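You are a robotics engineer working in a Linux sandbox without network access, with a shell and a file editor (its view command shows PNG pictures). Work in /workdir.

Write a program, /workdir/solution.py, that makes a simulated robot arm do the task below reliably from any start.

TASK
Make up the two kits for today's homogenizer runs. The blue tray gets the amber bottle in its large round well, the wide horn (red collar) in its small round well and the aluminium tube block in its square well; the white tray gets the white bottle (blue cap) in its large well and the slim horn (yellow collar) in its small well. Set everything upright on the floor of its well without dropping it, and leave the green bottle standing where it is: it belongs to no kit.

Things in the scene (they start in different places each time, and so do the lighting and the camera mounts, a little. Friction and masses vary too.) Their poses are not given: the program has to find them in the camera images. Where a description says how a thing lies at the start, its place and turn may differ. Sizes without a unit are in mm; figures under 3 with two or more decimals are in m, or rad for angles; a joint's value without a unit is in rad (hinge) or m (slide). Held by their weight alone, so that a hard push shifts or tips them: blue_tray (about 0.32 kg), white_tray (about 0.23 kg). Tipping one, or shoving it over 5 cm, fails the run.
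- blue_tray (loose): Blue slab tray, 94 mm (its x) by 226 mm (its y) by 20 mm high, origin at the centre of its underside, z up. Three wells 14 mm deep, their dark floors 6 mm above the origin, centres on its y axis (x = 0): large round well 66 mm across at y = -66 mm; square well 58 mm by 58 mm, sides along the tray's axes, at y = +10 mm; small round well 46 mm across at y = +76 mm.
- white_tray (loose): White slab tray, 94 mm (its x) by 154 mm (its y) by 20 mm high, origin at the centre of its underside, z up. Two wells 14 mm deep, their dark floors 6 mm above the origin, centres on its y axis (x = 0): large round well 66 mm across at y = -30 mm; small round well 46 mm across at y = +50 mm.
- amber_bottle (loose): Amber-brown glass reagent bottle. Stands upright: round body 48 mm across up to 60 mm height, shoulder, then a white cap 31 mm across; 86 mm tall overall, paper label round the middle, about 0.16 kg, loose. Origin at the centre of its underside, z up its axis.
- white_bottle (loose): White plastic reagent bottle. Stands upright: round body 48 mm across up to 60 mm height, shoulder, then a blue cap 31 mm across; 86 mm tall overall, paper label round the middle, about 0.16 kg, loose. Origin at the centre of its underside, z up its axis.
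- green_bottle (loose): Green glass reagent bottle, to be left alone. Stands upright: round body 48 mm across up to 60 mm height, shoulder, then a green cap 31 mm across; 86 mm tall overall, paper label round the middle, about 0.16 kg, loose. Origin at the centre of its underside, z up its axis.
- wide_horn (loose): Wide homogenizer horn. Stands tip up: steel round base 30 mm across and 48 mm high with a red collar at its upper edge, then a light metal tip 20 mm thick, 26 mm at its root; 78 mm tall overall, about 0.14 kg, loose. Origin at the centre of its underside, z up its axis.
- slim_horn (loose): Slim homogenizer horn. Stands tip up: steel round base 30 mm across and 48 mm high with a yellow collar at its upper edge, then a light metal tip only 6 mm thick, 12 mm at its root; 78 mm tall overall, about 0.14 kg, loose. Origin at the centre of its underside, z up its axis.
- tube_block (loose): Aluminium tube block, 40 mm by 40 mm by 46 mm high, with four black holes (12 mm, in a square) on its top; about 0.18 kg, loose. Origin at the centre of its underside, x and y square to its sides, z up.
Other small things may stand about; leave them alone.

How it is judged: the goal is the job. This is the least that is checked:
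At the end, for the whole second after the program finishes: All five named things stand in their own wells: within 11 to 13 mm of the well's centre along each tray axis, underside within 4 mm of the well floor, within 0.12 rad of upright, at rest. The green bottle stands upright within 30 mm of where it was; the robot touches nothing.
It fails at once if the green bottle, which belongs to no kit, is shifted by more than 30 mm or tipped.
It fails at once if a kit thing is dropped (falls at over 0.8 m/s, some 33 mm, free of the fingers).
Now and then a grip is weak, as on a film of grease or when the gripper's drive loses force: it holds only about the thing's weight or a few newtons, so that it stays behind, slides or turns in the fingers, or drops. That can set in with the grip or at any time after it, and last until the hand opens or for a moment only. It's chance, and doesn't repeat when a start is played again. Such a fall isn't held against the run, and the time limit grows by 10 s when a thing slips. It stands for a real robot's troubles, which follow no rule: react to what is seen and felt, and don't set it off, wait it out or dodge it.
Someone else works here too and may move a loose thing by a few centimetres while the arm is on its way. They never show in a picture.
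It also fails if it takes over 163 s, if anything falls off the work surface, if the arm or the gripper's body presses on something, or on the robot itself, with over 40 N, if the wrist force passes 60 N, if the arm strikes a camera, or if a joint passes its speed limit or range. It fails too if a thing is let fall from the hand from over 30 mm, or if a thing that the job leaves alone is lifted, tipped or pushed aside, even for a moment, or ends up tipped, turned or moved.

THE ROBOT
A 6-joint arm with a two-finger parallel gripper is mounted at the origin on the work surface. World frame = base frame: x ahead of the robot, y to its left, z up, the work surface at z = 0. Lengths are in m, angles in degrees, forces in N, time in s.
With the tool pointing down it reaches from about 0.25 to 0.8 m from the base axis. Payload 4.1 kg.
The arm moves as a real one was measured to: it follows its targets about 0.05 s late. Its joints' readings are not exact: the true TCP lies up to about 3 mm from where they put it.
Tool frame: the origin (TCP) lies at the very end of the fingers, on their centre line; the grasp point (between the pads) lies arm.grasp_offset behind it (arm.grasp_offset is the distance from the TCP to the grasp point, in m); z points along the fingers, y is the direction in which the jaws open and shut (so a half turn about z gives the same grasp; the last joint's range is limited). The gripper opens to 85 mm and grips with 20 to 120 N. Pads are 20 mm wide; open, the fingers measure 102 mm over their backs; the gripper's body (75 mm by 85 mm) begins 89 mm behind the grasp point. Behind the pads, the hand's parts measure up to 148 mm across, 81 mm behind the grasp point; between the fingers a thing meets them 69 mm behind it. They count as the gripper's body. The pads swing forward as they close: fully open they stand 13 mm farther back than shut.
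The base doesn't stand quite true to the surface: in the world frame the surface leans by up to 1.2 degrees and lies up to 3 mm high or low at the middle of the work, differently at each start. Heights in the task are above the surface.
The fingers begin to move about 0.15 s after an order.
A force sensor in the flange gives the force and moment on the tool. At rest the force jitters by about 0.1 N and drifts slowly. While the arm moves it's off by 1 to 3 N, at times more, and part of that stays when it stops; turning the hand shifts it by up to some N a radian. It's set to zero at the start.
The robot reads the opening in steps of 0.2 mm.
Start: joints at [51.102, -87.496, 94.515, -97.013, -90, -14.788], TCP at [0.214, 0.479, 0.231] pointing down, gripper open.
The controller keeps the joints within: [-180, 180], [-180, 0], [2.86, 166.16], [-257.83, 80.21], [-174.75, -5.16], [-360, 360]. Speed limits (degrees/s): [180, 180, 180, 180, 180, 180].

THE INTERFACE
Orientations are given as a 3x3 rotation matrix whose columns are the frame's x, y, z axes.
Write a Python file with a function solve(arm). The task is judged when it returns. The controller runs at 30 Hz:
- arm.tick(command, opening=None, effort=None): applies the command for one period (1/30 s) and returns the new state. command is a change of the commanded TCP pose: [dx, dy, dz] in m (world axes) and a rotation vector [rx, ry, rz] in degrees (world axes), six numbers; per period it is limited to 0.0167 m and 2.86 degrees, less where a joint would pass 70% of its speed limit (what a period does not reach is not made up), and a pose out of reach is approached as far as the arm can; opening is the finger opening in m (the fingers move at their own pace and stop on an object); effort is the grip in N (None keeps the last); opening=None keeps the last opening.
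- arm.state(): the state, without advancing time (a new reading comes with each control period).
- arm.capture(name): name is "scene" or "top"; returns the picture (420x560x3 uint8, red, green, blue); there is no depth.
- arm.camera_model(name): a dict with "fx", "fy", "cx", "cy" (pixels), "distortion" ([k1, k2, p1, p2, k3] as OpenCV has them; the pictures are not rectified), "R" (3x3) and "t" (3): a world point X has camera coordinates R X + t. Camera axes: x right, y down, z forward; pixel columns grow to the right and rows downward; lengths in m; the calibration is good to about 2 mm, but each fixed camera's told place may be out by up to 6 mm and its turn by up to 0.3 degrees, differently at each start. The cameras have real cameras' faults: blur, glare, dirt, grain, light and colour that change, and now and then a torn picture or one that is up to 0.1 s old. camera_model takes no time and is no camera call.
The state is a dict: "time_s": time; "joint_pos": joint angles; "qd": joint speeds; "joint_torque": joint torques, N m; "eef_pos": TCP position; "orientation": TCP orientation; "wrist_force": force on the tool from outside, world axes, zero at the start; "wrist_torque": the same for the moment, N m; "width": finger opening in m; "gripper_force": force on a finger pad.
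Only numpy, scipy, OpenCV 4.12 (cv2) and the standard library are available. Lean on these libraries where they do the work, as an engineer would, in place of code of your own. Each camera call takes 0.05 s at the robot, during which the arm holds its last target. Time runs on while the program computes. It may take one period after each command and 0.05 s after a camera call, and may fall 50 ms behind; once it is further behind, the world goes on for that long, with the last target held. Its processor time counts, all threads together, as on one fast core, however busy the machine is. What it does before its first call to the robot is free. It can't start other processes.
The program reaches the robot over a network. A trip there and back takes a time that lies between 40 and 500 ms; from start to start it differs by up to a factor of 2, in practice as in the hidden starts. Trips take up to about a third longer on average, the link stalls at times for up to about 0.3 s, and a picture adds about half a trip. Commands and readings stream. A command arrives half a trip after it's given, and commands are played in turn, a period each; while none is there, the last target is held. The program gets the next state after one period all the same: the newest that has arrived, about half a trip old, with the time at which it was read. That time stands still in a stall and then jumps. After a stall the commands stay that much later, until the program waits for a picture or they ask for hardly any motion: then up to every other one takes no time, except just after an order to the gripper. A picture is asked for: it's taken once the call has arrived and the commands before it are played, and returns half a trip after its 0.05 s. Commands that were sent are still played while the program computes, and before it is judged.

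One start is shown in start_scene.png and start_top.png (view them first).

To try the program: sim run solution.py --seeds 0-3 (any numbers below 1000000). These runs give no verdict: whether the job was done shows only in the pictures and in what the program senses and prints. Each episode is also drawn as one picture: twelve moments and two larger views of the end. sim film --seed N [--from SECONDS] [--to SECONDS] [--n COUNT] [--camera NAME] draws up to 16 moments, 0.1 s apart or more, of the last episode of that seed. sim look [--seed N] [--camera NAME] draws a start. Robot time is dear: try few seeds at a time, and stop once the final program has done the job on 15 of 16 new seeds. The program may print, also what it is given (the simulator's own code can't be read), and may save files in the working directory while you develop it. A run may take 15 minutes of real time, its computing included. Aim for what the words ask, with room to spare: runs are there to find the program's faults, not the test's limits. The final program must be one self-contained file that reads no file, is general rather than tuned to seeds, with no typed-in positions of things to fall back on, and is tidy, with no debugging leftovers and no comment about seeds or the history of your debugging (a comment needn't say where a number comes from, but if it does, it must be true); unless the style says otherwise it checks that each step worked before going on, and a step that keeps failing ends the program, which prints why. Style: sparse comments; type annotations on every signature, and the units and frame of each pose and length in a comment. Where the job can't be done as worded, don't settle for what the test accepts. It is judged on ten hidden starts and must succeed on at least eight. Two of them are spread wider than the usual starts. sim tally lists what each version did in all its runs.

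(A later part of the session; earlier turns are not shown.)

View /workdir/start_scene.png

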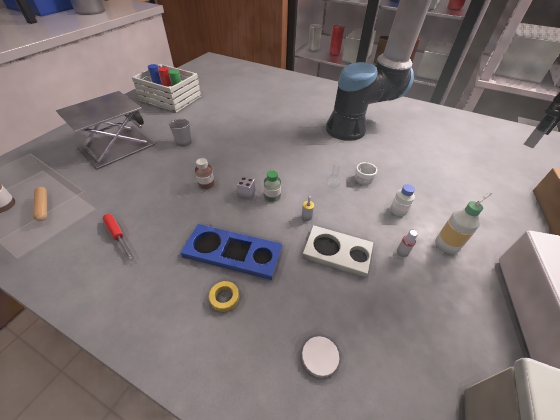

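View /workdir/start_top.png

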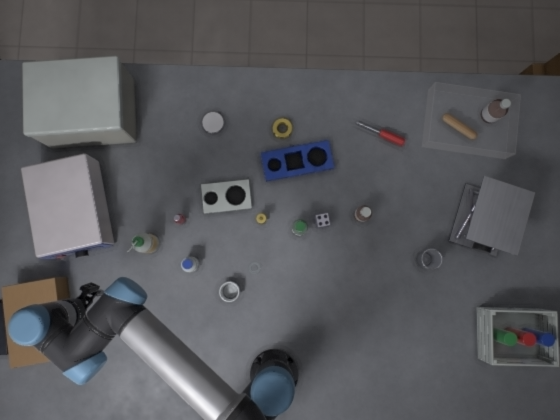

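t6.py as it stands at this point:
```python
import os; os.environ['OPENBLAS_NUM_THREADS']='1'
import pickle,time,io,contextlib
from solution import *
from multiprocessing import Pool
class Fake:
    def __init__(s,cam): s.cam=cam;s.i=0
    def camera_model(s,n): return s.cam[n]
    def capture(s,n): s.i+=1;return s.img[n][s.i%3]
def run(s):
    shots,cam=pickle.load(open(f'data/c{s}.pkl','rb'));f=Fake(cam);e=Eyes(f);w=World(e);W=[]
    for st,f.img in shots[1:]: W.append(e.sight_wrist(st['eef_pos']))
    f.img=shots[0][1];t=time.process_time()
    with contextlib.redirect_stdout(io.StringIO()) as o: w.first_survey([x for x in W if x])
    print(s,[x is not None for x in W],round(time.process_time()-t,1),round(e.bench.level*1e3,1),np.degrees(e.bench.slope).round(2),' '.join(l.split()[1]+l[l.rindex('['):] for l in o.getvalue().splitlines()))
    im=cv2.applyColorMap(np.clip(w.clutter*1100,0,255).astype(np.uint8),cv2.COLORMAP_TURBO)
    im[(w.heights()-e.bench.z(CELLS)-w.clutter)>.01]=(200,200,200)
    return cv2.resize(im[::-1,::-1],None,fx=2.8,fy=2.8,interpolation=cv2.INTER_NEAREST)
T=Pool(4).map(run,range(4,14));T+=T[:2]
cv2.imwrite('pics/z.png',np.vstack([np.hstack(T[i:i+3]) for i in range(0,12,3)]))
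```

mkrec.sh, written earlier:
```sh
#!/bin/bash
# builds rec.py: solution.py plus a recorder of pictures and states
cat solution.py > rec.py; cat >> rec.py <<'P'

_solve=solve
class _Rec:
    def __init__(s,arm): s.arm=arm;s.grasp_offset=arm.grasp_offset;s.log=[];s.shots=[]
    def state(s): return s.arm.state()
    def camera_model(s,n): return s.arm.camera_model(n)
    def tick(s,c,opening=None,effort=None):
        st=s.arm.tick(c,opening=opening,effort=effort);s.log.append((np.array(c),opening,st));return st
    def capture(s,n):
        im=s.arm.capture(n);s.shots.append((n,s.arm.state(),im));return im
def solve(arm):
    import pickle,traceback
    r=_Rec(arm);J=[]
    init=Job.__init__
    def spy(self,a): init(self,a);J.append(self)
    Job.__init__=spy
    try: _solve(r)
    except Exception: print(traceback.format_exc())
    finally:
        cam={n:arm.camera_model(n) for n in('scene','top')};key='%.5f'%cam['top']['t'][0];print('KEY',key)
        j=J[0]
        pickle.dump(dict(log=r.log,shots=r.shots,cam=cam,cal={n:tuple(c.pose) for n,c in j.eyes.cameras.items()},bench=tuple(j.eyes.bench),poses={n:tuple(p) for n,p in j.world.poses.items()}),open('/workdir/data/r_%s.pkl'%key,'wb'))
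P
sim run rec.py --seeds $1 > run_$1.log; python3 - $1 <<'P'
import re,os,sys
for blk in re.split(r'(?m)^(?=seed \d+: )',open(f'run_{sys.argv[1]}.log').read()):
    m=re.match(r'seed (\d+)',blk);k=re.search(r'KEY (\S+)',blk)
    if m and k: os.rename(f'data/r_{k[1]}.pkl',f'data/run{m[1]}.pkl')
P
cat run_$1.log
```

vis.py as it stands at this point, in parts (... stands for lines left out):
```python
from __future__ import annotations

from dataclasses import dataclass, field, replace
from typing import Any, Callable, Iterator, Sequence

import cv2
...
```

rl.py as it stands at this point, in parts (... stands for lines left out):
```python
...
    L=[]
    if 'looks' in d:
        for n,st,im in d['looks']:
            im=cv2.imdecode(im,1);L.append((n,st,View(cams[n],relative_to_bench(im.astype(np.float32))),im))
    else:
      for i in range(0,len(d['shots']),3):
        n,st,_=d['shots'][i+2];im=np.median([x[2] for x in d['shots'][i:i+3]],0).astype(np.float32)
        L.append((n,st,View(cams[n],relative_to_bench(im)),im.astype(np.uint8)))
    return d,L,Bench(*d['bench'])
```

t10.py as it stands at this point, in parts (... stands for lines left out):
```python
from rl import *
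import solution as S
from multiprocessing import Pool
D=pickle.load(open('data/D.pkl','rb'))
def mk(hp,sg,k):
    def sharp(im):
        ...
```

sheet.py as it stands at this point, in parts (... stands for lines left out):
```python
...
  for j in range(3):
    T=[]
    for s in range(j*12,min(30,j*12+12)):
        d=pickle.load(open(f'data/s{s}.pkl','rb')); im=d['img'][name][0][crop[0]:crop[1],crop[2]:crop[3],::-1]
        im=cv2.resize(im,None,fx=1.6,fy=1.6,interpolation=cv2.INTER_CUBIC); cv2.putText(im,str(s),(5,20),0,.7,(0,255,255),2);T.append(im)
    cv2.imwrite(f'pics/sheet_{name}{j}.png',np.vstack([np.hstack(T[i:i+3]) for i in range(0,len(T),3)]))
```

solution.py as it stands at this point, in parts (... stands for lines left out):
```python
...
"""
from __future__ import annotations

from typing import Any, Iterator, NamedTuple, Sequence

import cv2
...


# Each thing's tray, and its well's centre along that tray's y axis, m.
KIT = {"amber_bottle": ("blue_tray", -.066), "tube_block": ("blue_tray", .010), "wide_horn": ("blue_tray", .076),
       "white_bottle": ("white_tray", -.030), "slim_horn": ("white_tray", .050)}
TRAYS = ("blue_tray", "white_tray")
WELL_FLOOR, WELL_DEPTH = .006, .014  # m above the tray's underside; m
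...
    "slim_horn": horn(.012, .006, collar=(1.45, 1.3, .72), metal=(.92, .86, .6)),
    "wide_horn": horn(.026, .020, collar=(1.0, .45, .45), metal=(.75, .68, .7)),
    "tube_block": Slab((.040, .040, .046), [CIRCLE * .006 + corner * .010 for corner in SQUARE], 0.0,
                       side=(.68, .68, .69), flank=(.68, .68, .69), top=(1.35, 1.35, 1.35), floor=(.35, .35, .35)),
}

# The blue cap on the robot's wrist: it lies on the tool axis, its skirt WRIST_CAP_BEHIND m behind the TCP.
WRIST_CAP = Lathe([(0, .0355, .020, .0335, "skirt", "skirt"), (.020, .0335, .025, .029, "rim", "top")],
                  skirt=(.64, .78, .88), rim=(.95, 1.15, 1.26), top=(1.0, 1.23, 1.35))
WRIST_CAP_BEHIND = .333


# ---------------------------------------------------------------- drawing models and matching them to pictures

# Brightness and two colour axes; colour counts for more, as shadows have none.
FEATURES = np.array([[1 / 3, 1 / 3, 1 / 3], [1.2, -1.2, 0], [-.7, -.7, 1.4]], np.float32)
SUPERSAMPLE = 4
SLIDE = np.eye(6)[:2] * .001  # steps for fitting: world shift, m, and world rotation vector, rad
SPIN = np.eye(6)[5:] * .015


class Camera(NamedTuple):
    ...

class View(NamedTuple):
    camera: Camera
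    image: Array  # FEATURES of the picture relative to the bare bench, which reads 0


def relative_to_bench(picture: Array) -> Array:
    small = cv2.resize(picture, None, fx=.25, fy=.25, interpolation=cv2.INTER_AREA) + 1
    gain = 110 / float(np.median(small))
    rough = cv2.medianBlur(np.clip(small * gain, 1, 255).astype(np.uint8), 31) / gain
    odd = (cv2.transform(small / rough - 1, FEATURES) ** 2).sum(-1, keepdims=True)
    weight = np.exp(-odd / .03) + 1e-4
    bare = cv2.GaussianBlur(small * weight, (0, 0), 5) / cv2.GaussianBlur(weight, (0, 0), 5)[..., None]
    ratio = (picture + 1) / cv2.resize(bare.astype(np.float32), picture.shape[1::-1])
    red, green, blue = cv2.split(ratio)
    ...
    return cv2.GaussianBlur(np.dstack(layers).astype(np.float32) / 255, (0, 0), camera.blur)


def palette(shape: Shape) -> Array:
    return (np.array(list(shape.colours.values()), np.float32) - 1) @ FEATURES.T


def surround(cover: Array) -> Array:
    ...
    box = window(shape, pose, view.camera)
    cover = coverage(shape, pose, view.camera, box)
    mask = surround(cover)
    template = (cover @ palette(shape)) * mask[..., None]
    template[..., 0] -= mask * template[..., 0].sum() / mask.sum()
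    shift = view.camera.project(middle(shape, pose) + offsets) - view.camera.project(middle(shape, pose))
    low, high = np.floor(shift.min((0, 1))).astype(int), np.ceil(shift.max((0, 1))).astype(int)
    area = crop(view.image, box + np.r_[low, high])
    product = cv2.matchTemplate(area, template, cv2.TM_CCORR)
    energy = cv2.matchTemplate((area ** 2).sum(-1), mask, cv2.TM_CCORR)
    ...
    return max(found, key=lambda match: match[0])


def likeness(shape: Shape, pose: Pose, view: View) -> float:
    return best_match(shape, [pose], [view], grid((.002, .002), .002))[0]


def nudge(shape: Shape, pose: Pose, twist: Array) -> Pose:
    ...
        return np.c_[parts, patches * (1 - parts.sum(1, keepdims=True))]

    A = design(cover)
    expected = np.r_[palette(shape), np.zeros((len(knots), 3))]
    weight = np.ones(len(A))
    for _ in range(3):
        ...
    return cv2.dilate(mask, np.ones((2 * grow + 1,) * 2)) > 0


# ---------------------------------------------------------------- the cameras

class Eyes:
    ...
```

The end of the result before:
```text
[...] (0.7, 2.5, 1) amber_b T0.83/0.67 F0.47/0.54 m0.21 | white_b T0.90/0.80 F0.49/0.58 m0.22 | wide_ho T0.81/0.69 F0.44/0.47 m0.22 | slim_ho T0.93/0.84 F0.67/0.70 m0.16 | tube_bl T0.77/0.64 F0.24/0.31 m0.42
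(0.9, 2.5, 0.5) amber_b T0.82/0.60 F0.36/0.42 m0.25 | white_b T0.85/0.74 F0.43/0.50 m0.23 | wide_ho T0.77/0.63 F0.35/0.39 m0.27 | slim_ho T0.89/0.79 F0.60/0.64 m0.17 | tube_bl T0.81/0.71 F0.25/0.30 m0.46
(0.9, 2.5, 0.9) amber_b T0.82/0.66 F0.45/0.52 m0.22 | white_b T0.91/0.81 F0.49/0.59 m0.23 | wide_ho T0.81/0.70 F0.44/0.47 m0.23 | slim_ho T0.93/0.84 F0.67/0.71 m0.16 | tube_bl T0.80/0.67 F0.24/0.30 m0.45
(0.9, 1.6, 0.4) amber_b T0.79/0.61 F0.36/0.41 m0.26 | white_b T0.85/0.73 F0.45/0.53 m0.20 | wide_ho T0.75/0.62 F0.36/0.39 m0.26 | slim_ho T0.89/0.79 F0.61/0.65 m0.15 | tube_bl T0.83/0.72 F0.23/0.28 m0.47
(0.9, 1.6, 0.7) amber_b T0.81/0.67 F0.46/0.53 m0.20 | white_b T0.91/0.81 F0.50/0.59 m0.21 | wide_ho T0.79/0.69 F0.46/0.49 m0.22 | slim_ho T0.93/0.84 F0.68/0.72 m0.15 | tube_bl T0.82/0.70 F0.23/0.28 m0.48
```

```bash
cd /workdir; cp solution.py v1.py; python3 - <<'E'
s=open('solution.py').read()
def rep(a,b):
    global s
    assert s.count(a)==1,a
    s=s.replace(a,b)
a=s.index("# The blue cap on the robot's wrist");b=s.index("# ---------------------------------------------------------------- drawing")
s=s[:a]+'''# The blue cap on the robot's wrist, and where its underside lies from the TCP when the arm is parked, m.
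WRIST_CAP = Lathe([(0, .0355, .020, .0335, "skirt", "skirt"), (.020, .0335, .025, .029, "rim", "top")],
                  skirt=(.64, .78, .88), rim=(.95, 1.15, 1.26), top=(1.0, 1.23, 1.35))
WRIST_CAP_OFFSET = np.array([-.002, .004, .333])


'''+s[b:]
rep('''floor=(.35, .35, .35)),
}
''','''floor=(.35, .35, .35)),
    "wash_bottle": Lathe([(0, .03, .026, .03, "body", "body"), (.026, .03, .078, .03, "label", "label"),
                          (.078, .03, .098, .03, "body", "body"), (.098, .03, .126, .014, "shoulder", "shoulder"),
                          (.126, .015, .144, .015, "cap", "cap")],
                         body=(1.05, 1.05, 1.03), label=(1.1, .88, .45), shoulder=(1.35, 1.35, 1.33),
                         cap=(.5, .95, .55)),
    "steel_cup": Lathe([(0, .027, .075, .031, "wall", "rim"), (.075, .028, .0751, .028, "inside", "inside")],
                       wall=(.62, .62, .62), rim=(1.25, 1.25, 1.25), inside=(.68, .68, .68)),
}
# Tall things that may stand about, and the space kept for each, the wash bottle's spout included (m, own frame).
BYSTANDERS = {"wash_bottle": CIRCLE * .042 + UP * .18, "steel_cup": CIRCLE * .033 + UP * .08}
''')
rep('''SLIDE = np.eye(6)[:2] * .001  # steps for fitting: world shift, m, and world rotation vector, rad
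SPIN = np.eye(6)[5:] * .015
''','''# Steps for fitting a pose: world shift, m, and world rotation vector, rad.
SLIDE, RISE, TILT, SPIN = np.split(np.diag([.001, .001, .001, .03, .03, .015]), [2, 3, 5])
''')
rep('''    image: Array  # FEATURES of the picture relative to the bare bench, which reads 0
''','''    image: Array  # FEATURES of the picture relative to the bare bench, which reads 0
    detail: Array


def details(image: Array) -> Array:
    """The image without most of its slow changes of brightness, which shadows and glare spoil."""
    out = image * np.float32([1, .5, .5])
    out[..., 0] -= .9 * cv2.GaussianBlur(image[..., 0], (0, 0), 2.5, borderType=cv2.BORDER_REPLICATE)
    return out
''')
rep("template = (cover @ palette(shape)) * mask","template = details(cover @ palette(shape, pose)) * mask")
rep("area = crop(view.image, box + np.r_[low, high])","area = crop(view.detail, box + np.r_[low, high])")
rep("expected = np.r_[palette(shape),","expected = np.r_[palette(shape, pose),")
rep('''def palette(shape: Shape) -> Array:
    return (np.array(list(shape.colours.values()), np.float32) - 1) @ FEATURES.T
''','''def palette(shape: Shape, pose: Pose) -> Array:
    """FEATURES of each part; the light comes from above, so a fallen thing has brighter sides and darker ends."""
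    colours = np.array(list(shape.colours.values()), np.float32)
    if pose.R[2, 2] < .7:
        colours *= np.float32([FALLEN_LIGHT.get(part, 1.25) for part in shape.colours])[:, None]
    return (colours - 1) @ FEATURES.T
''')
rep("SUPERSAMPLE = 4\n",'''FALLEN_LIGHT = {"lid": .7, "end": .7, "top": .55, "shoulder": 1.0, "collar": 1.0, "flank": 1.9, "side": 1.0}
SUPERSAMPLE = 4
''')
rep('''def likeness(shape: Shape, pose: Pose, view: View) -> float:
    return best_match(shape, [pose], [view], grid((.002, .002), .002))[0]
''','''def likeness(shape: Shape, pose: Pose, *views: View) -> float:
    return best_match(shape, [pose], views, grid((.002, .002), .002))[0]
''')
a=s.index("# ---------------------------------------------------------------- the cameras")
s=s[:a]+'''def without_blue(view: View, tray: Pose) -> View:
    """The view with the blue tray's colour taken out, so that things on it look as they do on the bench."""
    inside, image = silhouettes({"blue_tray": tray}, view, 2), view.image.copy()
    pixels = image[inside]
    blue = np.median(pixels[pixels[:, 2] >= .6 * np.percentile(pixels[:, 2], 90)], 0)
    share = np.clip(pixels[:, 1:] @ blue[1:] / (blue[1:] @ blue[1:]), 0, 1.3)
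    image[inside] = pixels - share[:, None] * blue
    return View(view.camera, image, details(image))


# ---------------------------------------------------------------- the cameras

class Eyes:
    def __init__(self, arm: Any) -> None:
        self.arm = arm
        self.bench = Bench(0.0, np.zeros(2))
        self.cameras: dict[str, Camera] = {}
        for name, blur in (("top", .8), ("scene", .55)):
            model = arm.camera_model(name)
            K = np.array([[model["fx"], 0, model["cx"]], [0, model["fy"], model["cy"]], [0, 0, 1]])
            pose = Pose(np.asarray(model["t"]), np.asarray(model["R"])).inverse()
            self.cameras[name] = Camera(K, np.asarray(model["distortion"], float), pose, blur)

    def look(self, name: str) -> View:
        """The median of three pictures, which rejects a torn or stale one."""
        a, b, c = (self.arm.capture(name) for _ in range(3))
        image = relative_to_bench(np.maximum(np.minimum(a, b), np.minimum(np.maximum(a, b), c)).astype(np.float32))
        return View(self.cameras[name], image, details(image))

    def calibrate(self, landmarks: list[tuple[Array, Array]], pairs: list[tuple[Array, Array, float]]) -> None:
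        """Adjust cameras and bench to landmarks (world point, top px) and pairs (top px, scene px, height m)."""
        spread = np.r_[np.tile([.003] * 3 + [.0025] * 3, 2), .002, .012, .012]  # m and rad

        def unpack(x: Array) -> tuple[dict[str, Camera], Bench]:
            x, cameras = x * spread, {}
            for (name, camera), error in zip(self.cameras.items(), x[:12].reshape(2, 6)):
                R = Rotation.from_rotvec(error[3:]).as_matrix() @ camera.pose.R
                cameras[name] = camera._replace(pose=Pose(camera.pose.p + error[:3], R))
            return cameras, Bench(x[12], x[13:])

        def misfit(x: Array) -> Array:
            cameras, bench = unpack(x)
            top, scene = cameras["top"], cameras["scene"]
            errors = [(top.project(point) - pixel) / .8 for point, pixel in landmarks]
            errors += [(top.cast(a, bench, h) - scene.cast(b, bench, h))[:2] / .0008 for a, b, h in pairs]
            errors = np.ravel(errors)
            return np.r_[x, errors / (1 + errors ** 2 / 4) ** .25]

        self.cameras, self.bench = unpack(least_squares(misfit, np.zeros(len(spread))).x)


# ---------------------------------------------------------------- what stands where

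SEARCH_MIDDLE, SEARCH_HALF = np.array([.52, 0.0]), np.array([.33, .58])  # the part of the bench searched, m
CELL = .006  # m
CELLS = grid((.38, .64), CELL) + AHEAD * .53  # world x, y of the height map's cells, m
NEARBY = grid((.06, .06), .002)  # how far someone may have moved a thing, m
SEEN, FAINT = .5, .33  # correlations: clearly there; least that is believed
UPRIGHT = np.cos(.2)


def turned(shape: Shape, pose: Pose, degrees: Sequence[float]) -> list[Pose]:
    """The pose turned about the vertical; only the pose itself where turning it does not show."""
    if isinstance(shape, Lathe) and pose.R[2, 2] > UPRIGHT:
        return [pose]
    return [nudge(shape, pose, np.r_[np.zeros(5), np.radians(angle)]) for angle in degrees]


def standing(name: str) -> list[Pose]:
    angles = range(0, 360, 10) if name in TRAYS else range(0, 90, 15)
    return turned(SHAPES[name], Pose(np.zeros(3), np.eye(3)), angles)


def lying(name: str) -> list[Pose]:
    shape = SHAPES[name]
    pose = Pose(np.array([-shape.height, 0, shape.width]) / 2, turn(LEFT, np.pi / 2))
    return turned(shape, pose, range(0, 360, 15))


def candidates(shape: Shape, stances: Sequence[Pose], views: Sequence[View], bench: Bench,
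               tiles: tuple[int, int]) -> list[Pose]:
    """The likeliest poses all over the bench; a stance is a pose relative to a point on the bench."""
    half = SEARCH_HALF / tiles
    offsets, found = grid(half, .003), []
    for tile in np.ndindex(tiles):
        centre = bench.point(SEARCH_MIDDLE - SEARCH_HALF + half * (2 * np.array(tile) + 1))
        for stance in stances:
            score = np.mean([match_map(shape, stance.shifted(centre), view, offsets) for view in views], 0)
            peaks = (score == cv2.dilate(score, np.ones((15, 15)))) & (score > .2)
            found += [(value, stance, centre + offset) for value, offset in zip(score[peaks], offsets[peaks])]
    kept: list[Pose] = []
    for _, stance, at in sorted(found, key=lambda peak: -peak[0])[:300]:
        pose = stance.shifted(bench.point(at))
        if all(np.linalg.norm(middle(shape, pose) - middle(shape, other)) > .025 for other in kept):
            kept.append(pose)
            if len(kept) == 6:
                break
    return kept


def clutter_heights(top: View, scene: View, known: dict[str, Pose], bench: Bench) -> Array:
    """Height above the bench, m, in each of CELLS, of other small things that both cameras see there."""
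    def solid(mask: Array, view: View) -> Array:
        mask = (mask & ~silhouettes(known, view, 3)).astype(np.uint8)
        return ndimage.binary_fill_holes(cv2.morphologyEx(mask, cv2.MORPH_CLOSE, np.ones((5, 5)))).astype(np.uint8)

    def lookup(mask: Array, view: View, points: Array) -> Array:
        return cv2.remap(mask, view.camera.project(points).astype(np.float32), None, cv2.INTER_NEAREST) > 0

    above, aside = (cv2.GaussianBlur(view.image, (0, 0), .9) for view in (top, scene))
    light = above[..., 0]
    ridge = cv2.morphologyEx(light, cv2.MORPH_TOPHAT, np.ones((7, 7)))
    # From above only light or coloured things count: dark grey is mostly shadow.
    from_top = solid((light > .2) | (ridge > .14) | (np.hypot(above[..., 1], above[..., 2]) > .2), top)
    from_side = solid(np.linalg.norm(aside, axis=-1) > .15, scene)
    layer = .012
    filled = [lookup(from_top, top, points) & lookup(from_side, scene, points)
              for points in (bench.point(CELLS, layer * (i + .5)) for i in range(7))]
    return cv2.medianBlur((np.cumprod(filled, 0).sum(0) * layer).astype(np.float32), 3)


class World:
    def __init__(self, eyes: Eyes) -> None:
        self.eyes = eyes
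        self.poses: dict[str, Pose] = {}
        self.clutter = np.zeros(CELLS.shape[:2])
        self.views: list[View] = []  # top and scene, from the last survey

    def well(self, name: str) -> Pose:
        """The centre of the floor of the thing's well, with its tray's axes."""
        tray, y = KIT[name]
        return Pose(self.eyes.bench.point(self.poses[tray].apply(LEFT * y), WELL_FLOOR), self.poses[tray].R)

    def seated(self, name: str) -> bool:
        offset = self.well(name).local(self.poses[name].p)
        return self.poses[name].R[2, 2] > UPRIGHT and np.abs(offset[:2]).max() < .0105 and offset[2] < WELL_DEPTH / 2

    def heights(self, without: str = "") -> Array:
        """World z, m, of the highest thing in each of CELLS."""
        heights = (self.clutter + self.eyes.bench.z(CELLS)).astype(np.float32)
        for name, pose in self.poses.items():
            if name != without:
                points = pose.apply(BYSTANDERS.get(name, SHAPES[name].points))
                cells = np.rint((points - CELLS[0, 0])[:, 1::-1] / CELL).astype(np.int32)
                layer = cv2.fillConvexPoly(np.full_like(heights, -1), cv2.convexHull(cells), points[:, 2].max())
                heights = np.maximum(heights, layer)
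        return heights

    def shift(self, offset: Array) -> None:
        """Move the cameras and all they have seen by a world offset, m."""
        self.poses = {name: pose.shifted(offset) for name, pose in self.poses.items()}
        self.eyes.cameras = {name: camera._replace(pose=camera.pose.shifted(offset))
                             for name, camera in self.eyes.cameras.items()}
        self.views = self.recalibrated(self.views)

    def recalibrated(self, views: Sequence[View]) -> list[View]:
        return [view._replace(camera=camera) for view, camera in zip(views, self.eyes.cameras.values())]

    def prepared(self, name: str, views: Sequence[View]) -> list[View]:
        """The views as they best show the named thing."""
        if name in (*TRAYS, "white_bottle") or np.linalg.norm(self.poses[name].p - self.poses["blue_tray"].p) > .3:
            return list(views)
        return [without_blue(view, self.poses["blue_tray"]) for view in views]

    def free(self, name: str, pose: Pose) -> bool:
        """Whether no other thing is known to be at this place."""
        at = middle(SHAPES[name], pose)
        return all(np.linalg.norm(at - middle(SHAPES[other], known)) > .028
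                   for other, known in self.poses.items() if other not in (name, *TRAYS))

    def calibrate(self, top: View, scene: View, tcp: Array) -> None:
        """Fit cameras and bench to the parked wrist and to the things that both cameras see well."""
        cap, landmarks, pairs = Pose(tcp + WRIST_CAP_OFFSET, np.eye(3)), [], []
        score, seen = best_match(WRIST_CAP, [cap], [top], grid((.016, .016), .001))
        if score > SEEN:
            seen = refine(WRIST_CAP, seen, [top])
            landmarks.append((middle(WRIST_CAP, cap), top.camera.project(middle(WRIST_CAP, seen))))
        for name in (*TRAYS, "green_bottle", *KIT):
            shape, found = SHAPES[name], []
            for pose in candidates(shape, standing(name), [top], self.eyes.bench, (1, 1) if name in TRAYS else (2, 4)):
                score, aside = best_match(shape, [pose], [scene], grid((.028, .028), .002))
                found.append((score + likeness(shape, pose, top), score, pose, aside))
            total, score, above, aside = max(found, key=lambda match: match[0], default=(0, 0, None, None))
            if total > 2 * SEEN and score > SEEN:
                poses = [refine(shape, pose, [view]) for pose, view in ((above, top), (aside, scene))]
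                pixels = [view.camera.project(middle(shape, pose)) for pose, view in zip(poses, (top, scene))]
                pairs.append((*pixels, shape.height / 2))
            if name in TRAYS and total > 2 * FAINT:
                self.poses[name] = above
        if len(pairs) < 4:
            raise Setback("the two cameras have too few things in common")
        self.eyes.calibrate(landmarks, pairs)
        for name in self.poses:
            self.poses[name] = self.poses[name]._replace(p=self.eyes.bench.point(self.poses[name].p))

    def track(self, name: str, views: Sequence[View], offsets: Array = NEARBY) -> tuple[float, Pose]:
        shape = SHAPES[name]
        return best_match(shape, turned(shape, self.poses[name], (0, -15, 15)), views, offsets)

    def find_standing(self, name: str, views: Sequence[View]) -> tuple[float, Pose | None]:
        shape, found = SHAPES[name], [(0.0, None)]
        if name in self.poses:
            score, pose = self.track(name, self.prepared(name, views))
            if score > SEEN or name in BYSTANDERS:
                return score, pose
            found.append((score + .1, pose))
        for pose in candidates(shape, standing(name), views, self.eyes.bench, (3, 5)):
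            if self.free(name, pose):
                found.append(best_match(shape, [pose], views, grid((.006, .006), .002)))
        return max(found, key=lambda match: match[0])

    def find_lost(self, name: str, views: Sequence[View]) -> tuple[float, Pose | None]:
        """Look for a thing that may have fallen: wherever, and however, something like it has newly appeared."""
        shape, bench = SHAPES[name], self.eyes.bench
        views, before = ([view if name == "white_bottle" else without_blue(view, self.poses["blue_tray"])
                          for view in pair] for pair in (views, self.views))
        guesses = candidates(shape, standing(name), views, bench, (3, 5))
        guesses += candidates(shape, lying(name), views[:1], bench, (1, 2))
        found = [self.track(name, views, grid((.012, .012), .002))]
        for guess in guesses:
            if self.free(name, guess) and likeness(shape, guess, *before) < likeness(shape, guess, *views) - .12:
                starts = [pose.shifted(UP * z) for pose in turned(shape, guess, (0, -12, 12, 180)) for z in (0, .01, .02)]
                found.append(best_match(shape, starts, views, grid((.012, .012), .002)))
        _, pose = max(found, key=lambda match: match[0])
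        pose = self.settled(name, pose, views)
        return likeness(shape, pose, *views), pose

    def settled(self, name: str, pose: Pose, views: Sequence[View]) -> Pose:
        """The pose fitted with height and tilt free, then put square on what it evidently rests on."""
        shape = SHAPES[name]
        spins = isinstance(shape, Slab) or pose.R[2, 2] < UPRIGHT
        for _ in range(2):
            pose = refine(shape, pose, views, np.r_[SLIDE, RISE, TILT, SPIN] if spins else np.r_[SLIDE, RISE, TILT])
        axis, at = pose.R[:, 2], middle(shape, pose)
        height = at[2] - self.eyes.bench.z(at)
        if axis[2] > UPRIGHT:
            on_tray = any((np.abs(self.poses[tray].local(at))[:2] < SHAPES[tray].points.max(0)[:2]).all()
                          for tray in TRAYS)
            in_well = height - shape.height / 2 < WELL_FLOOR + WELL_DEPTH / 2
            rest = (WELL_FLOOR if in_well else WELL_FLOOR + WELL_DEPTH) if on_tray else 0.0
            return refine(shape, Pose(self.eyes.bench.point(at, rest), turn(UP, heading(pose.R[:, 0]))), views)
        if abs(axis[2]) < .2 and height < shape.width / 2 + .006:
            R = turn(UP, heading(axis)) @ turn(LEFT, np.pi / 2)
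            flat = Pose(self.eyes.bench.point(at, shape.width / 2) - R[:, 2] * shape.height / 2, R)
            return refine(shape, flat, views, np.r_[SLIDE, SPIN])
        return pose

    def survey(self, views: Sequence[View], lost: str = "", placed: str = "") -> None:
        """Bring every pose up to date from the top and scene views; `placed` is expected in its well."""
        first = not self.views
        for name, shape in SHAPES.items():
            if name in BYSTANDERS and not first and name not in self.poses or name == lost:
                continue
            if name == placed:
                prepared = self.prepared(name, views)
                score, pose = self.track(name, prepared, grid((.012, .012), .002))
                self.poses[name] = self.settled(name, pose, prepared)
                print("   placed", name, round(score, 2), (self.well(name).local(self.poses[name].p) * 1e3).round(1))
                if score < SEEN - .08 or not self.seated(name):
                    lost = name
                continue
            score, pose = self.find_standing(name, views)
            if score < FAINT:
                if name in BYSTANDERS:
                    continue
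                raise Setback(f"{name} is not to be seen")
            self.poses[name] = pose
            top, scene = self.prepared(name, views)
            self.poses[name] = refine(shape, pose, [top, scene] if likeness(shape, pose, scene) > .45 else [top])
            if first: print("  ", name, round(score, 2), pose.p.round(3))
        if lost:
            score, pose = self.find_lost(lost, views)
            print("   lost", lost, round(score, 2), pose.p.round(3), pose.R[:, 2].round(2))
            if score < FAINT:
                raise Setback(f"{lost} has fallen and is not to be seen")
            self.poses[lost] = pose
        self.clutter = clutter_heights(*views, self.poses, self.eyes.bench)
        self.views = list(views)

    def recheck(self, name: str, scene: View) -> Pose | None:
        """The thing's pose by the scene camera alone, or None if that does not show it clearly."""
        views = self.prepared(name, [scene])
        score, pose = self.track(name, views)
        return refine(SHAPES[name], pose, views) if score > SEEN else None


# ---------------------------------------------------------------- the arm

PERIOD = 1 / 30
FULL_OPEN = .085  # m
GRIP_FORCE = 30.0  # N
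LAG = .18  # s from a command to the reading that shows it


class Station(NamedTuple):
    """A pose of the hand: TCP, m; turn about the vertical, then lean about the jaw axis, rad."""
    p: Array
    yaw: float
    lean: float = 0.0

    def pose(self) -> Pose:
        return Pose(self.p, turn(UP, self.yaw) @ turn(LEFT, self.lean) @ turn(AHEAD, np.pi))

    def at(self, z: float) -> Station:
        return self._replace(p=np.r_[self.p[:2], z])

    def putting(self, point: Array, target: Array) -> Station:
        """This orientation, placed so that a point in the tool frame comes to a world target."""
        return self._replace(p=target - self.pose().R @ point)


class Hand:
    def __init__(self, arm: Any) -> None:
        self.arm = arm
        self.state = arm.state()
        self.target = self.measured()
        self.station = Station(self.target.p, heading(self.target.R[:, 0]))
        self.holding = False

    def measured(self) -> Pose:
        return Pose(np.array(self.state["eef_pos"]), np.array(self.state["orientation"]))

    def force(self) -> Array:
        return np.array(self.state["wrist_force"])

    def step(self, station: Station, opening: float | None = None) -> None:
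        pose = station.pose()
        spin = Rotation.from_matrix(pose.R @ self.target.R.T).as_rotvec(degrees=True)
        self.state = self.arm.tick(np.r_[pose.p - self.target.p, spin], opening=opening, effort=GRIP_FORCE)
        self.target, self.station = pose, station

    def move(self, goal: Station, speed: float = .38, opening: float | None = None) -> None:
        """Straight to the goal, at up to `speed` m/s."""
        start, end = np.hstack(self.station), np.hstack(goal)
        length, angle = np.linalg.norm((end - start)[:3]), np.linalg.norm((end - start)[3:])
        duration = max(1.5 * np.hypot(length / speed, angle / 1.4), np.sqrt(6 * length / 1.5))
        for u in np.linspace(0, 1, int(duration / PERIOD) + 2)[1:]:
            x = start + (end - start) * u * u * (3 - 2 * u)
            self.step(Station(x[:3], x[3], x[4]), opening)

    def settle(self) -> None:
        """Wait for the arm to arrive, making up any motion that the controller has clipped."""
        for _ in range(3):
            resting_since = self.state["time_s"]
            while self.state["time_s"] - resting_since < .8:
                self.step(self.station)
                actual = self.measured()
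                if np.abs(self.state["qd"]).max() > 1.5:
                    resting_since = self.state["time_s"]
                elif np.abs(actual.p - self.target.p).max() < .0006 and np.abs(actual.R - self.target.R).max() < .005:
                    return
            goal = self.station
            short = (heading(np.cross(UP, actual.R[:, 1])) - goal.yaw + np.pi) % (2 * np.pi) - np.pi
            self.target, self.station = actual, Station(actual.p, goal.yaw + short, goal.lean)
            self.move(goal, .1)
        raise Setback("the arm does not reach its target")

    def feel_down(self, z: float, speed: float, limit: float) -> bool:
        """Go down to world z, m, at `speed` m/s; stop and return True if the force changes by `limit` N first."""
        rest, deadline = self.force(), self.state["time_s"] + 2 + 3 * (self.station.p[2] - z) / speed
        while self.measured().p[2] > z + .0005 and self.state["time_s"] < deadline:
            # The command never runs far ahead of the readings, so that a stalled link cannot drive it home.
            lowest = min(self.station.p[2], max(z, self.measured().p[2] - speed * LAG))
            self.step(self.station.at(max(lowest, self.station.p[2] - speed * PERIOD)))
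            if np.linalg.norm(self.force() - rest) > limit:
                self.step(self.station.at(max(self.measured().p[2] + .0003, self.station.p[2])))
                return True
        return False

    def jaws(self, opening: float) -> float:
        """Order an opening, m, and return the one at which the fingers come to rest."""
        first = width = self.state["width"]
        self.step(self.station, opening)
        ordered = still_since = self.state["time_s"]
        while self.state["time_s"] - ordered < 2.5:
            self.step(self.station)
            if abs(self.state["width"] - width) > .0003:
                width, still_since = self.state["width"], self.state["time_s"]
            elif self.state["time_s"] - still_since > .15 and (width != first or abs(width - opening) < .002):
                break
        return self.state["width"]


def hand_boxes(opening: float) -> Array:
    """The hand as boxes (half x, y from, y to, behind the TCP from, to); m, tool frame, mirrored in y."""
    inner = opening / 2
    return np.array([(.011, inner, inner + .009, 0, .045), (.014, inner, inner + .017, .045, .072),
                     (.020, 0, max(inner + .032, .063), .072, .140), (.038, 0, .043, .105, .220),
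                     (.045, 0, .045, .220, .360)])


def clearance(station: Station, opening: float, obstacles: Array) -> float:
    """Least distance, m, from hand and wrist to the obstacle points; negative if out of comfortable reach."""
    pose = station.pose()
    q = pose.local(obstacles)[:, None]
    x, y, behind = np.abs(q[..., 0]), np.abs(q[..., 1]), -q[..., 2]
    half, y0, y1, b0, b1 = hand_boxes(opening).T
    gaps = np.stack([x - half, np.maximum(y0 - y, y - y1), np.maximum(b0 - behind, behind - b1)])
    room = (np.linalg.norm(np.maximum(gaps, 0), axis=0) + np.minimum(gaps.max(0), 0)).min(initial=1.0)
    # The arm's links: the last wrist joint lies 0.133 m to the left of the arm's plane, 0.1 m from the one before.
    wrist = pose.apply(-UP * .305)
    left = turn(UP, heading(wrist) - np.arcsin(min(.133 / np.hypot(*wrist[:2]), 1))) @ LEFT
    link = np.cross(left, pose.R[:, 2])
    housing = wrist + .1 * link / np.linalg.norm(link) - np.outer([0, .07, .133], left)
    reach = np.linalg.norm(housing[2] - UP * .163)
    to_housing = np.linalg.norm(obstacles[:, None] - housing, axis=-1).min(initial=1.0)
    return float(min(room, to_housing - .065, housing[0, 2] - .09, reach - .2, .805 - reach))


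# ---------------------------------------------------------------- the job

PARK = Station(np.array([.27, 0.0, .25]), 0.0)  # leaves both cameras a clear view of the work
GRASP_HEIGHT = .040  # grasp point above the thing's underside, m
FINGER_GAP = .013  # between each open pad and the thing, m
SMALL_THINGS = .09  # height above the bench, m, that is always cleared, as glassware hardly shows
TRIES = 5


def wrapped(angle: Array) -> Array:
    return (angle + np.pi) % (2 * np.pi) - np.pi


def opening_for(name: str) -> float:
    return SHAPES[name].width + 2 * FINGER_GAP


class Job:
    def __init__(self, arm: Any) -> None:
        self.hand, self.eyes = Hand(arm), Eyes(arm)
        self.world = World(self.eyes)
        self.grasp_point = -UP * arm.grasp_offset  # tool frame, m
        self.lost = self.placed = ""  # the thing that the next survey must search for, or check in its well
        self.doubted: dict[str, Array] = {}  # where a thing stood when the scene camera last failed to confirm it

    def obstacles(self, near: Array, without: str, reach: float, above: float) -> Array:
        """World points filling whatever stands within `reach` of `near`, from `above` m over the bench up."""
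        close = np.linalg.norm((CELLS - near)[..., :2], axis=-1) < reach
        tops = np.c_[CELLS[close][:, :2], self.world.heights(without)[close]]
        points = np.vstack([tops - UP * drop for drop in np.arange(0, .2, .03)])
        return points[points[:, 2] > self.eyes.bench.z(points) + above]

    def roomiest(self, name: str, stations: Sequence[Station]) -> tuple[float, Station]:
        """The best station and its clearance, m, favouring upright ones that show the thing to the scene camera."""
        near = stations[0].p
        reach = .15 + .4 * max(abs(station.lean) - .25 for station in stations).clip(0)
        obstacles = self.obstacles(near, name, reach, min(.026, near[2] - self.eyes.bench.z(near)))
        sight = heading(self.eyes.cameras["scene"].pose.p - near)
        rooms = [clearance(station, opening_for(name), obstacles) for station in stations]
        merits = [min(room, .018) + .005 * abs(np.cos(yaw - sight)) - .025 * abs(lean) - .001 * abs(yaw)
                  for room, (_, yaw, lean) in zip(rooms, stations)]
        best = int(np.argmax(merits))
        return rooms[best], stations[best]

    def yaws(self, name: str, pose: Pose) -> Array:
        if isinstance(SHAPES[name], Slab):
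            return wrapped(heading(pose.R[:, 0]) + np.pi / 2 * np.arange(4))
        return np.radians(np.arange(-180, 180, 10))

    def plan_grasp(self, name: str) -> tuple[float, Station]:
        pose = self.world.poses[name]
        if pose.R[2, 2] > UPRIGHT:
            point = pose.apply(UP * GRASP_HEIGHT)
            return self.roomiest(name, [Station(point, yaw, lean).putting(self.grasp_point, point)
                                        for yaw in self.yaws(name, pose) if abs(yaw) < 1.6
                                        for lean in np.array([0, -.25, .25])])
        # A fallen thing is taken with the hand leaning towards its top, and stood up by leaning the other way.
        point, tilt, stations = pose.apply(UP * .034), np.arccos(pose.R[2, 2]), []
        for lean in tilt / 2 + np.array([0, -.15, .15]):
            station = Station(point, heading(pose.R[:, 2]), lean).putting(self.grasp_point, point)
            lowest = station.p[2] - .010 * np.sin(lean) - self.eyes.bench.z(point)
            stations.append(station._replace(p=station.pose().apply(-UP * max(.003 - lowest, 0) / np.cos(lean))))
        return self.roomiest(name, stations)

    def plan_release(self, name: str, held: Pose) -> tuple[float, Station]:
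        """Where the hand must be for the thing, at `held` in the tool frame, to stand in its well."""
        well, lean = self.world.well(name), np.arctan2(-held.R[0, 2], -held.R[2, 2])
        return self.roomiest(name, [Station(well.p, yaw, lean).putting(held.p, well.p) for yaw in self.yaws(name, well)])

    def travel(self, goal: Station, load: str = "", opening: float | None = None) -> None:
        """Up and across to the goal, or to above it if things on the way are higher."""
        start, heights = self.hand.station, self.world.heights(load)
        heights = np.maximum(heights, self.eyes.bench.z(CELLS) + SMALL_THINGS)
        way, offsets = (goal.p - start.p)[:2], (CELLS - start.p)[..., :2]
        along = np.clip(offsets @ way / max(way @ way, 1e-9), 0, 1)
        aside = np.linalg.norm(offsets - along[..., None] * way, axis=-1)
        lean = max(abs(start.lean), abs(goal.lean))
        z = max(heights[aside < .065].max() + (.045 if load else .018),
                heights[aside < .1 + .12 * lean].max() - .045 + .06 * lean)
        self.hand.move(start.at(max(z, start.p[2])), opening=opening)
        self.hand.move(goal.at(max(z, goal.p[2])))

    def survey(self) -> None:
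        self.travel(PARK)
        self.hand.settle()
        self.world.survey([self.eyes.look("top"), self.eyes.look("scene")], self.lost, self.placed)
        self.lost = self.placed = ""

    def hover(self, grasp: Station) -> None:
        self.hand.move(grasp.at(float(self.eyes.bench.z(grasp.p)) + SMALL_THINGS + .025))
        self.hand.settle()

    def confirm(self, name: str) -> bool:
        """Check from above the thing that neither it nor a neighbour has been moved; False if it cannot be seen."""
        scene, place, confirmed = self.eyes.look("scene"), self.world.poses[name].p, True
        for other in (*KIT, "green_bottle"):
            pose = self.world.poses[other]
            if np.linalg.norm(pose.p - place) < .14:
                seen = self.world.recheck(other, scene)
                moved = seen is not None and np.linalg.norm(seen.p - pose.p) > (.005 if other == name else .012)
                if other == name: print("   confirm", name, seen and ((seen.p - pose.p) * 1e3).round(1), self.hand.state["time_s"])
                if moved or seen is None and other == name:
                    if np.linalg.norm(self.doubted.get(other, np.inf) - pose.p) > .004:
                        self.doubted[other] = pose.p
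                        raise Setback(f"{other} may have been moved")
                    confirmed = False
        return confirmed

    def grip(self, name: str, grasp: Station, sure: bool) -> float:
        """From the hover, go down and close on the thing; returns the opening, m."""
        hand, shape = self.hand, SHAPES[name]
        top = self.world.poses[name].apply(shape.points)[:, 2].max()
        hand.move(grasp.at(min(top + .008, hand.station.p[2])), .2)
        if not sure:
            hand.settle()
        if hand.feel_down(grasp.p[2], .075 if sure else .022, 8) and hand.station.p[2] > grasp.p[2] + .005:
            self.lost = name
            raise Setback(f"the fingers met something on the way to {name}")
        width = hand.jaws(0.0)
        print("   width", round(width, 4), round(hand.state["gripper_force"], 1))
        if not -.006 < width - shape.width < .003 or hand.state["gripper_force"] < GRIP_FORCE / 2:
            self.let_go(name)
            self.lost = name
            raise Setback(f"no firm grip on {name}")
        return width

    def let_go(self, name: str) -> None:
        if self.hand.jaws(opening_for(name)) < SHAPES[name].width + FINGER_GAP:
            raise Failure("the fingers do not open")

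    def align(self) -> None:
        """Centre one thing between the jaws in two directions; what the camera then shows off centre is its error."""
        options = []
        for name in KIT:
            shape, pose = SHAPES[name], self.world.poses[name]
            point = pose.apply(UP * GRASP_HEIGHT)
            obstacles = self.obstacles(point, name, .15, .026)
            merit = .02 * min(likeness(shape, pose, self.world.views[1]), .75) - .02 * np.hypot(*point[:2] - SEARCH_MIDDLE)
            for yaw in self.yaws(name, pose):
                if 0 <= yaw < np.pi / 2:
                    pair = [Station(point, yaw - less).putting(self.grasp_point, point) for less in (np.pi / 2, 0)]
                    room = min(clearance(station, opening_for(name), obstacles) for station in pair)
                    options.append((min(room, .025) + merit, name, pair))
        _, name, pair = max(options, key=lambda option: option[0])
        self.travel(pair[0], opening=opening_for(name))
        self.hover(pair[0])
        sure = self.confirm(name)
        for grasp in pair:
            grasp = grasp.putting(self.grasp_point, self.world.poses[name].apply(UP * GRASP_HEIGHT))
            self.hover(grasp)
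            self.grip(name, grasp, sure)
            self.let_go(name)
            self.hover(grasp)
            seen, across = self.world.recheck(name, self.eyes.look("scene")), grasp.pose().R[:, 1]
            if seen is None or np.linalg.norm(seen.p - self.world.poses[name].p) > .015:
                raise Setback(f"{name} is not seen where the jaws left it")
            self.world.poses[name] = seen
            print("   align", name, round((seen.p - grasp.p) @ across * 1e3, 1), round(np.degrees(grasp.yaw)))
            self.world.shift(-across * ((seen.p - grasp.p) @ across))

    def check_hold(self, name: str) -> float:
        """The opening, m, if the thing is still in the hand."""
        if self.hand.state["width"] < .002:
            self.hand.jaws(opening_for(name))
            raise Setback(f"{name} has slipped out of the hand")
        return self.hand.state["width"]

    def set_down(self, name: str, z: float) -> None:
        """Lower the held thing until it rests on something, which is expected with the TCP at world z, m."""
        hand = self.hand
        for _ in range(4):
            touched = hand.feel_down(z + .004, .025, 5)
            self.check_hold(name)
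            if not touched:
                hand.feel_down(z - .009, .009, 4)
                return
            # An early touch counts only if it is felt again: the force reading has its jumps.
            early = hand.station.p[2]
            hand.move(hand.station.at(early + .002))
            hand.settle()
            if hand.feel_down(early - .004, .009, 4):
                return
        raise Failure(f"the force readings are too unsteady to set {name} down")

    def transfer(self, name: str) -> None:
        hand, world = self.hand, self.world
        room, grasp = self.plan_grasp(name)
        print(name, "room", round(room, 3), np.degrees(grasp[1:]).round())
        if room < 0:
            raise Setback(f"there is no room for the hand at {name}")
        upright = world.poses[name].R[2, 2] > UPRIGHT
        self.travel(grasp, opening=opening_for(name))
        self.hover(grasp)
        width = self.grip(name, grasp, self.confirm(name) and upright)
        held = hand.station.pose().inverse().times(world.poses[name])
        held = held._replace(p=held.p * (1, 0, 1))
        self.lost = name

        room, release = self.plan_release(name, held)
        hand.move(hand.station.at(hand.station.p[2] + .10), .2)
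        hand.settle()
        self.check_hold(name)
        self.eyes.look("scene")
        self.travel(release, name)
        hand.settle()
        self.check_hold(name)
        tray = KIT[name][0]
        seen = world.recheck(tray, self.eyes.look("scene"))
        print("   tray", seen and ((seen.p - world.poses[tray].p) * 1e3).round(1), round(room, 3), np.degrees(release[1:]).round(), hand.state["width"], hand.state["time_s"])
        if seen is not None and np.abs(seen.apply(SHAPES[tray].points) - world.poses[tray].apply(SHAPES[tray].points)).max() > .004:
            change = seen.times(world.poses[tray].inverse())
            for other in [tray] + [other for other in KIT if KIT[other][0] == tray and world.seated(other)]:
                world.poses[other] = change.times(world.poses[other])
            room, release = self.plan_release(name, held)
            self.travel(release, name)
        slid = abs(self.check_hold(name) - width) > .0015
        hand.move(release.at(release.p[2] + (.075 if slid else .042)), .2)
        hand.settle()
        self.set_down(name, release.p[2])
        print("   touch", round((hand.station.p[2] - release.p[2]) * 1e3, 1))
        self.let_go(name)
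        world.poses[name] = release.pose().times(held)
        self.lost, self.placed = "", name
        hand.move(hand.station.at(hand.station.p[2] + .07), .2)

    def start(self) -> None:
        views = [self.eyes.look("top"), self.eyes.look("scene")]
        self.world.calibrate(*views, self.hand.measured().p)
        self.world.survey(self.world.recalibrated(views))

    def attempt(self, step: Callable[[], None], recover: Callable[[], None] | None = None) -> None:
        for _ in range(TRIES):
            try:
                return step()
            except Setback as setback:
                reason = str(setback)
                print(f"{self.hand.state['time_s']:.0f} s: {reason}")
            if recover:
                self.attempt(recover)
        raise Failure(reason)

    def next_thing(self) -> None:
        waiting = [name for name in KIT if not self.world.seated(name)]
        if waiting:
            self.transfer(next((name for name in waiting if self.plan_grasp(name)[0] > .012), None)
                          or max(waiting, key=lambda name: self.plan_grasp(name)[0]))

    def run(self) -> None:
        self.hand.move(self.hand.station.at(PARK.p[2]))
        self.hand.move(PARK)
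        self.attempt(self.hand.settle)
        self.attempt(self.start)
        self.attempt(self.align, self.survey)
        for _ in range(len(KIT) + TRIES):
            self.attempt(self.next_thing, self.survey)
            self.attempt(self.survey)
            if all(self.world.seated(name) for name in KIT):
                return
        raise Failure("things do not stay in their wells")


def solve(arm: Any) -> None:
    try:
        Job(arm).run()
        print("Both kits are made up.")
    except Failure as failure:
        print(f"Stopped: {failure}")
'''
rep("from typing import Any, Iterator","from typing import Any, Callable, Iterator")
rep('''KIT = {"amber_bottle": ("blue_tray", -.066), "tube_block": ("blue_tray", .010), "wide_horn": ("blue_tray", .076),
       "white_bottle": ("white_tray", -.030), "slim_horn": ("white_tray", .050)}''','''KIT = {"tube_block": ("blue_tray", .010), "wide_horn": ("blue_tray", .076), "amber_bottle": ("blue_tray", -.066),
       "slim_horn": ("white_tray", .050), "white_bottle": ("white_tray", -.030)}''')
open('solution.py','w').write(s)
m=open('mkrec.sh').read()
m=m.replace("pickle.dump(dict(log=r.log,shots=r.shots,","looks=[(r.shots[i][0],r.shots[i+2][1],cv2.imencode('.png',np.median([x[2] for x in r.shots[i:i+3]],0).astype(np.uint8))[1]) for i in range(0,len(r.shots)-2,3)]\n        pickle.dump(dict(log=r.log,looks=looks,")
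m=m.replace("np.median([x[2] for x in r.shots[i:i+3]],0).astype(np.uint8)","(lambda a,b,c:np.maximum(np.minimum(a,b),np.minimum(np.maximum(a,b),c)))(*[x[2] for x in r.shots[i:i+3]])")
m=m.replace("print('KEY',key)","print('KEY',key,arm.state()['time_s'])")
m=m.replace("cat solution.py > rec.py;","cat solution.py $2 > rec.py;")
open('mkrec.sh','w').write(m)
r=open('rl.py').read()
r=r.replace("View(cams[n],relative_to_bench(im.astype(np.float32)))","mkview(cams[n],im)").replace("View(cams[n],relative_to_bench(im))","mkview(cams[n],im)")
r+='''def mkview(c,im):
    F=relative_to_bench(im.astype(np.float32));return View(c,F,details(F))
'''
open('rl.py','w').write(r)
E
cat > t6.py <<'E'
from rl import *
import io,contextlib
from multiprocessing import Pool
class Fake:
    grasp_offset=.0188
    def __init__(s,d): s.d=d;s.i=0
    def camera_model(s,n): return s.d['cam'][n]
    def state(s): return s.d['state']
    def capture(s,n): s.i+=1;return s.d['img'][n][s.i%3]
D=pickle.load(open('data/D.pkl','rb')) if 0 else None
def run(s):
    if s<30: d=pickle.load(open(f'data/s{s}.pkl','rb'))
    else:
        shots,cam=pickle.load(open(f'data/c{s-26}.pkl','rb'));d=dict(cam=cam,img=shots[0][1],state=shots[0][0])
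    j=Job(Fake(d));t=time.process_time()
    if s<30: j.hand.state=dict(d['state'],eef_pos=np.array([.27,0,.25]))
    with contextlib.redirect_stdout(io.StringIO()) as o: j.start()
    t1=time.process_time();j.world.survey(j.world.views);t2=time.process_time()
    G=[j.plan_grasp(n) for n in KIT];t3=time.process_time()
    return f'{s} {t1-t:.1f} {t2-t1:.1f} {t3-t2:.1f} '+' '.join(l.split()[1] for l in o.getvalue().splitlines())+' '+' '.join(str(j.world.poses[n].p[:2].round(2)) for n in BYSTANDERS if n in j.world.poses)+' '+' '.join(f'{min(r*1e3,99):.0f}/{np.degrees(g.lean):.0f}' for r,g in G)
print('\n'.join(Pool(4).map(run,range(40))))
E
python3 t6.py
```

```text
0 5.6 0.4 0.0 0.87 0.79 0.74 0.84 0.78 0.88 0.73 0.68 0.64 0.49 [0.44 0.46] [ 0.33 -0.45] 99/0 37/0 42/0 34/0 99/0
1 5.6 0.3 0.1 0.92 0.78 0.77 0.85 0.74 0.88 0.73 0.69 0.76 0.55 [0.42 0.43] [ 0.33 -0.47] 99/0 26/0 39/0 66/0 58/0
2 5.5 0.3 0.0 0.94 0.82 0.7 0.84 0.76 0.9 0.68 0.79 0.62 0.5 [0.43 0.43] [ 0.38 -0.47] 69/0 28/0 36/0 53/0 71/0
3 5.4 0.4 0.0 0.9 0.81 0.71 0.8 0.79 0.9 0.75 0.74 0.7 0.66 [0.44 0.42] [ 0.36 -0.45] 43/0 99/0 35/0 74/0 31/0
4 5.4 0.4 0.0 0.9 0.85 0.7 0.81 0.72 0.82 0.81 0.8 0.73 0.5 [0.46 0.45] [ 0.36 -0.48] 27/0 78/0 32/0 17/0 70/0
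5 5.6 0.4 0.1 0.88 0.75 0.77 0.85 0.73 0.78 0.76 0.75 0.66 0.65 [0.47 0.42] [ 0.33 -0.44] 99/0 24/0 53/0 24/-14 31/0
6 5.4 0.4 0.0 0.88 0.72 0.63 0.87 0.76 0.86 0.78 0.68 0.72 0.59 [0.39 0.46] [ 0.39 -0.46] 88/0 99/0 36/0 54/0 90/0
7 5.5 0.4 0.1 0.92 0.84 0.86 0.83 0.81 0.91 0.76 0.81 0.73 0.64 [0.4  0.42] [ 0.37 -0.45] 55/0 71/0 21/0 20/0 64/0
8 5.6 0.4 0.0 0.93 0.73 0.7 0.71 0.76 0.89 0.75 0.62 0.78 0.62 [0.38 0.45] [ 0.41 -0.48] 30/0 99/0 20/0 56/0 21/0
9 5.7 0.3 0.1 0.92 0.68 0.6 0.82 0.73 0.8 0.74 0.56 0.65 0.43 [0.46 0.47] [ 0.29 -0.52] 25/0 40/0 48/0 21/0 47/0
10 5.4 0.4 0.0 0.95 0.86 0.81 0.86 0.81 0.88 0.76 0.63 0.71 0.55 [0.37 0.42] [ 0.39 -0.46] 30/-14 19/0 68/0 19/0 21/0
11 5.8 0.3 0.0 0.87 0.79 0.78 0.84 0.63 0.86 0.74 0.76 0.75 0.5 [0.43 0.46] [ 0.32 -0.51] 32/0 83/0 99/0 99/0 99/0
12 5.4 0.3 0.0 0.93 0.85 0.82 0.82 0.74 0.88 0.6 0.74 0.77 0.57 [0.38 0.42] [ 0.36 -0.52] 64/0 50/0 56/0 18/0 99/0
13 5.3 0.3 0.1 0.9 0.72 0.81 0.77 0.85 0.9 0.68 0.73 0.61 0.54 [0.45 0.43] [ 0.41 -0.47] 68/0 21/0 99/0 57/0 34/-14
14 5.6 0.4 0.1 0.92 0.73 0.85 0.83 0.82 0.88 0.78 0.65 0.73 0.57 [0.44 0.47] [ 0.31 -0.47] 27/0 99/0 41/0 17/0 39/0
15 5.7 0.3 0.1 0.91 0.7 0.72 0.85 0.73 0.87 0.73 0.75 0.74 0.5 [0.37 0.44] [ 0.36 -0.48] 41/0 78/0 18/0 38/0 21/0
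16 5.3 0.3 0.0 0.87 0.84 0.74 0.85 0.79 0.9 0.78 0.61 0.74 0.6 [0.44 0.45] [ 0.36 -0.5 ] 51/0 48/0 43/0 41/0 39/0
17 5.6 0.4 0.1 0.86 0.76 0.86 0.85 0.73 0.89 0.78 0.77 0.7 0.62 [0.43 0.42] [ 0.35 -0.47] 31/0 99/0 73/0 18/0 21/0
18 5.7 0.4 0.0 0.92 0.79 0.69 0.84 0.59 0.82 0.73 0.68 0.74 0.54 [0.42 0.44] [ 0.36 -0.45] 29/0 41/0 43/0 35/0 99/0
19 5.5 0.3 0.1 0.88 0.84 0.73 0.83 0.75 0.9 0.74 0.67 0.76 0.63 [0.33 0.44] [ 0.35 -0.52] 99/0 25/0 54/0 22/0 32/0
20 5.4 0.3 0.1 0.82 0.76 0.74 0.87 0.71 0.86 0.73 0.69 0.77 0.56 [0.43 0.42] [ 0.4  -0.49] 91/0 18/0 22/0 21/0 21/0
21 5.6 0.4 0.0 0.89 0.86 0.81 0.87 0.81 0.88 0.73 0.76 0.7 0.65 [0.38 0.42] [ 0.34 -0.48] 29/0 83/0 47/0 20/0 22/0
22 5.7 0.4 0.1 0.88 0.77 0.85 0.84 0.79 0.86 0.77 0.73 0.72 0.54 [0.45 0.43] [ 0.34 -0.5 ] 78/0 19/0 26/0 23/-14 70/0
23 5.6 0.4 0.0 0.93 0.81 0.85 0.86 0.81 0.9 0.77 0.62 0.75 0.54 [0.41 0.43] [ 0.37 -0.5 ] 48/0 87/0 92/0 39/0 74/0
24 5.4 0.4 0.1 0.95 0.84 0.83 0.8 0.79 0.85 0.71 0.71 0.64 0.49 [0.44 0.42] [ 0.35 -0.52] 57/0 20/0 99/0 22/0 20/-14
25 5.6 0.4 0.0 0.88 0.85 0.82 0.82 0.76 0.86 0.68 0.65 0.75 0.56 [0.43 0.42] [ 0.32 -0.47] 18/0 18/0 51/0 24/0 86/0
26 5.8 0.4 0.0 0.85 0.85 0.68 0.84 0.72 0.88 0.75 0.81 0.76 0.64 [0.42 0.43] [ 0.33 -0.47] 56/0 84/0 88/0 23/0 66/0
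27 5.6 0.4 0.1 0.86 0.75 0.81 0.8 0.77 0.89 0.8 0.78 0.73 0.51 [0.41 0.46] [ 0.37 -0.46] 17/0 29/0 20/0 78/0 20/0
28 5.6 0.4 0.0 0.9 0.8 0.74 0.79 0.8 0.89 0.69 0.76 0.76 0.5 [0.44 0.46] [ 0.33 -0.47] 49/0 19/0 55/0 20/0 53/0
29 5.6 0.4 0.0 0.89 0.76 0.8 0.79 0.78 0.9 0.74 0.66 0.71 0.55 [0.44 0.4 ] [ 0.35 -0.47] 45/0 64/0 82/0 85/0 24/0
30 5.4 0.4 0.0 0.89 0.84 0.77 0.8 0.71 0.82 0.8 0.69 0.75 0.55 [0.46 0.45] [ 0.37 -0.48] 29/0 78/0 31/0 19/0 68/0
31 5.7 0.4 0.1 0.88 0.75 0.77 0.82 0.76 0.78 0.7 0.77 0.64 0.49 [0.47 0.42] [ 0.33 -0.44] 99/0 25/0 49/0 24/-14 29/0
32 5.8 0.4 0.0 0.87 0.71 0.59 0.84 0.75 0.89 0.76 0.79 0.73 0.54 [0.39 0.46] [ 0.39 -0.46] 85/0 99/0 37/0 53/0 89/0
33 5.8 0.4 0.1 0.92 0.84 0.86 0.83 0.84 0.9 0.76 0.74 0.75 0.62 [0.41 0.42] [ 0.37 -0.45] 53/0 71/0 21/0 20/0 64/0
34 5.7 0.4 0.1 0.92 0.73 0.69 0.73 0.75 0.88 0.76 0.59 0.8 0.62 [0.38 0.45] [ 0.41 -0.48] 30/0 99/0 21/0 56/0 23/0
35 5.7 0.3 0.1 0.92 0.69 0.61 0.81 0.78 0.79 0.74 0.57 0.66 0.41 [0.46 0.47] [ 0.29 -0.52] 26/0 40/0 48/0 22/0 46/0
36 5.7 0.3 0.0 0.92 0.88 0.86 0.84 0.81 0.88 0.76 0.65 0.69 0.49 [0.37 0.42] [ 0.39 -0.46] 13/-14 18/0 67/0 21/0 20/0
37 5.5 0.3 0.0 0.89 0.84 0.8 0.85 0.71 0.83 0.7 0.74 0.77 0.53 [0.42 0.46] [ 0.32 -0.51] 33/0 84/0 99/0 99/0 99/0
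38 5.6 0.3 0.0 0.93 0.85 0.83 0.81 0.74 0.88 0.6 0.77 0.78 0.58 [0.38 0.42] [ 0.36 -0.52] 64/0 49/0 57/0 18/0 99/0
39 5.5 0.3 0.1 0.91 0.72 0.82 0.76 0.82 0.9 0.69 0.71 0.6 0.57 [0.45 0.42] [ 0.41 -0.47] 66/0 23/0 99/0 54/0 32/-14
```

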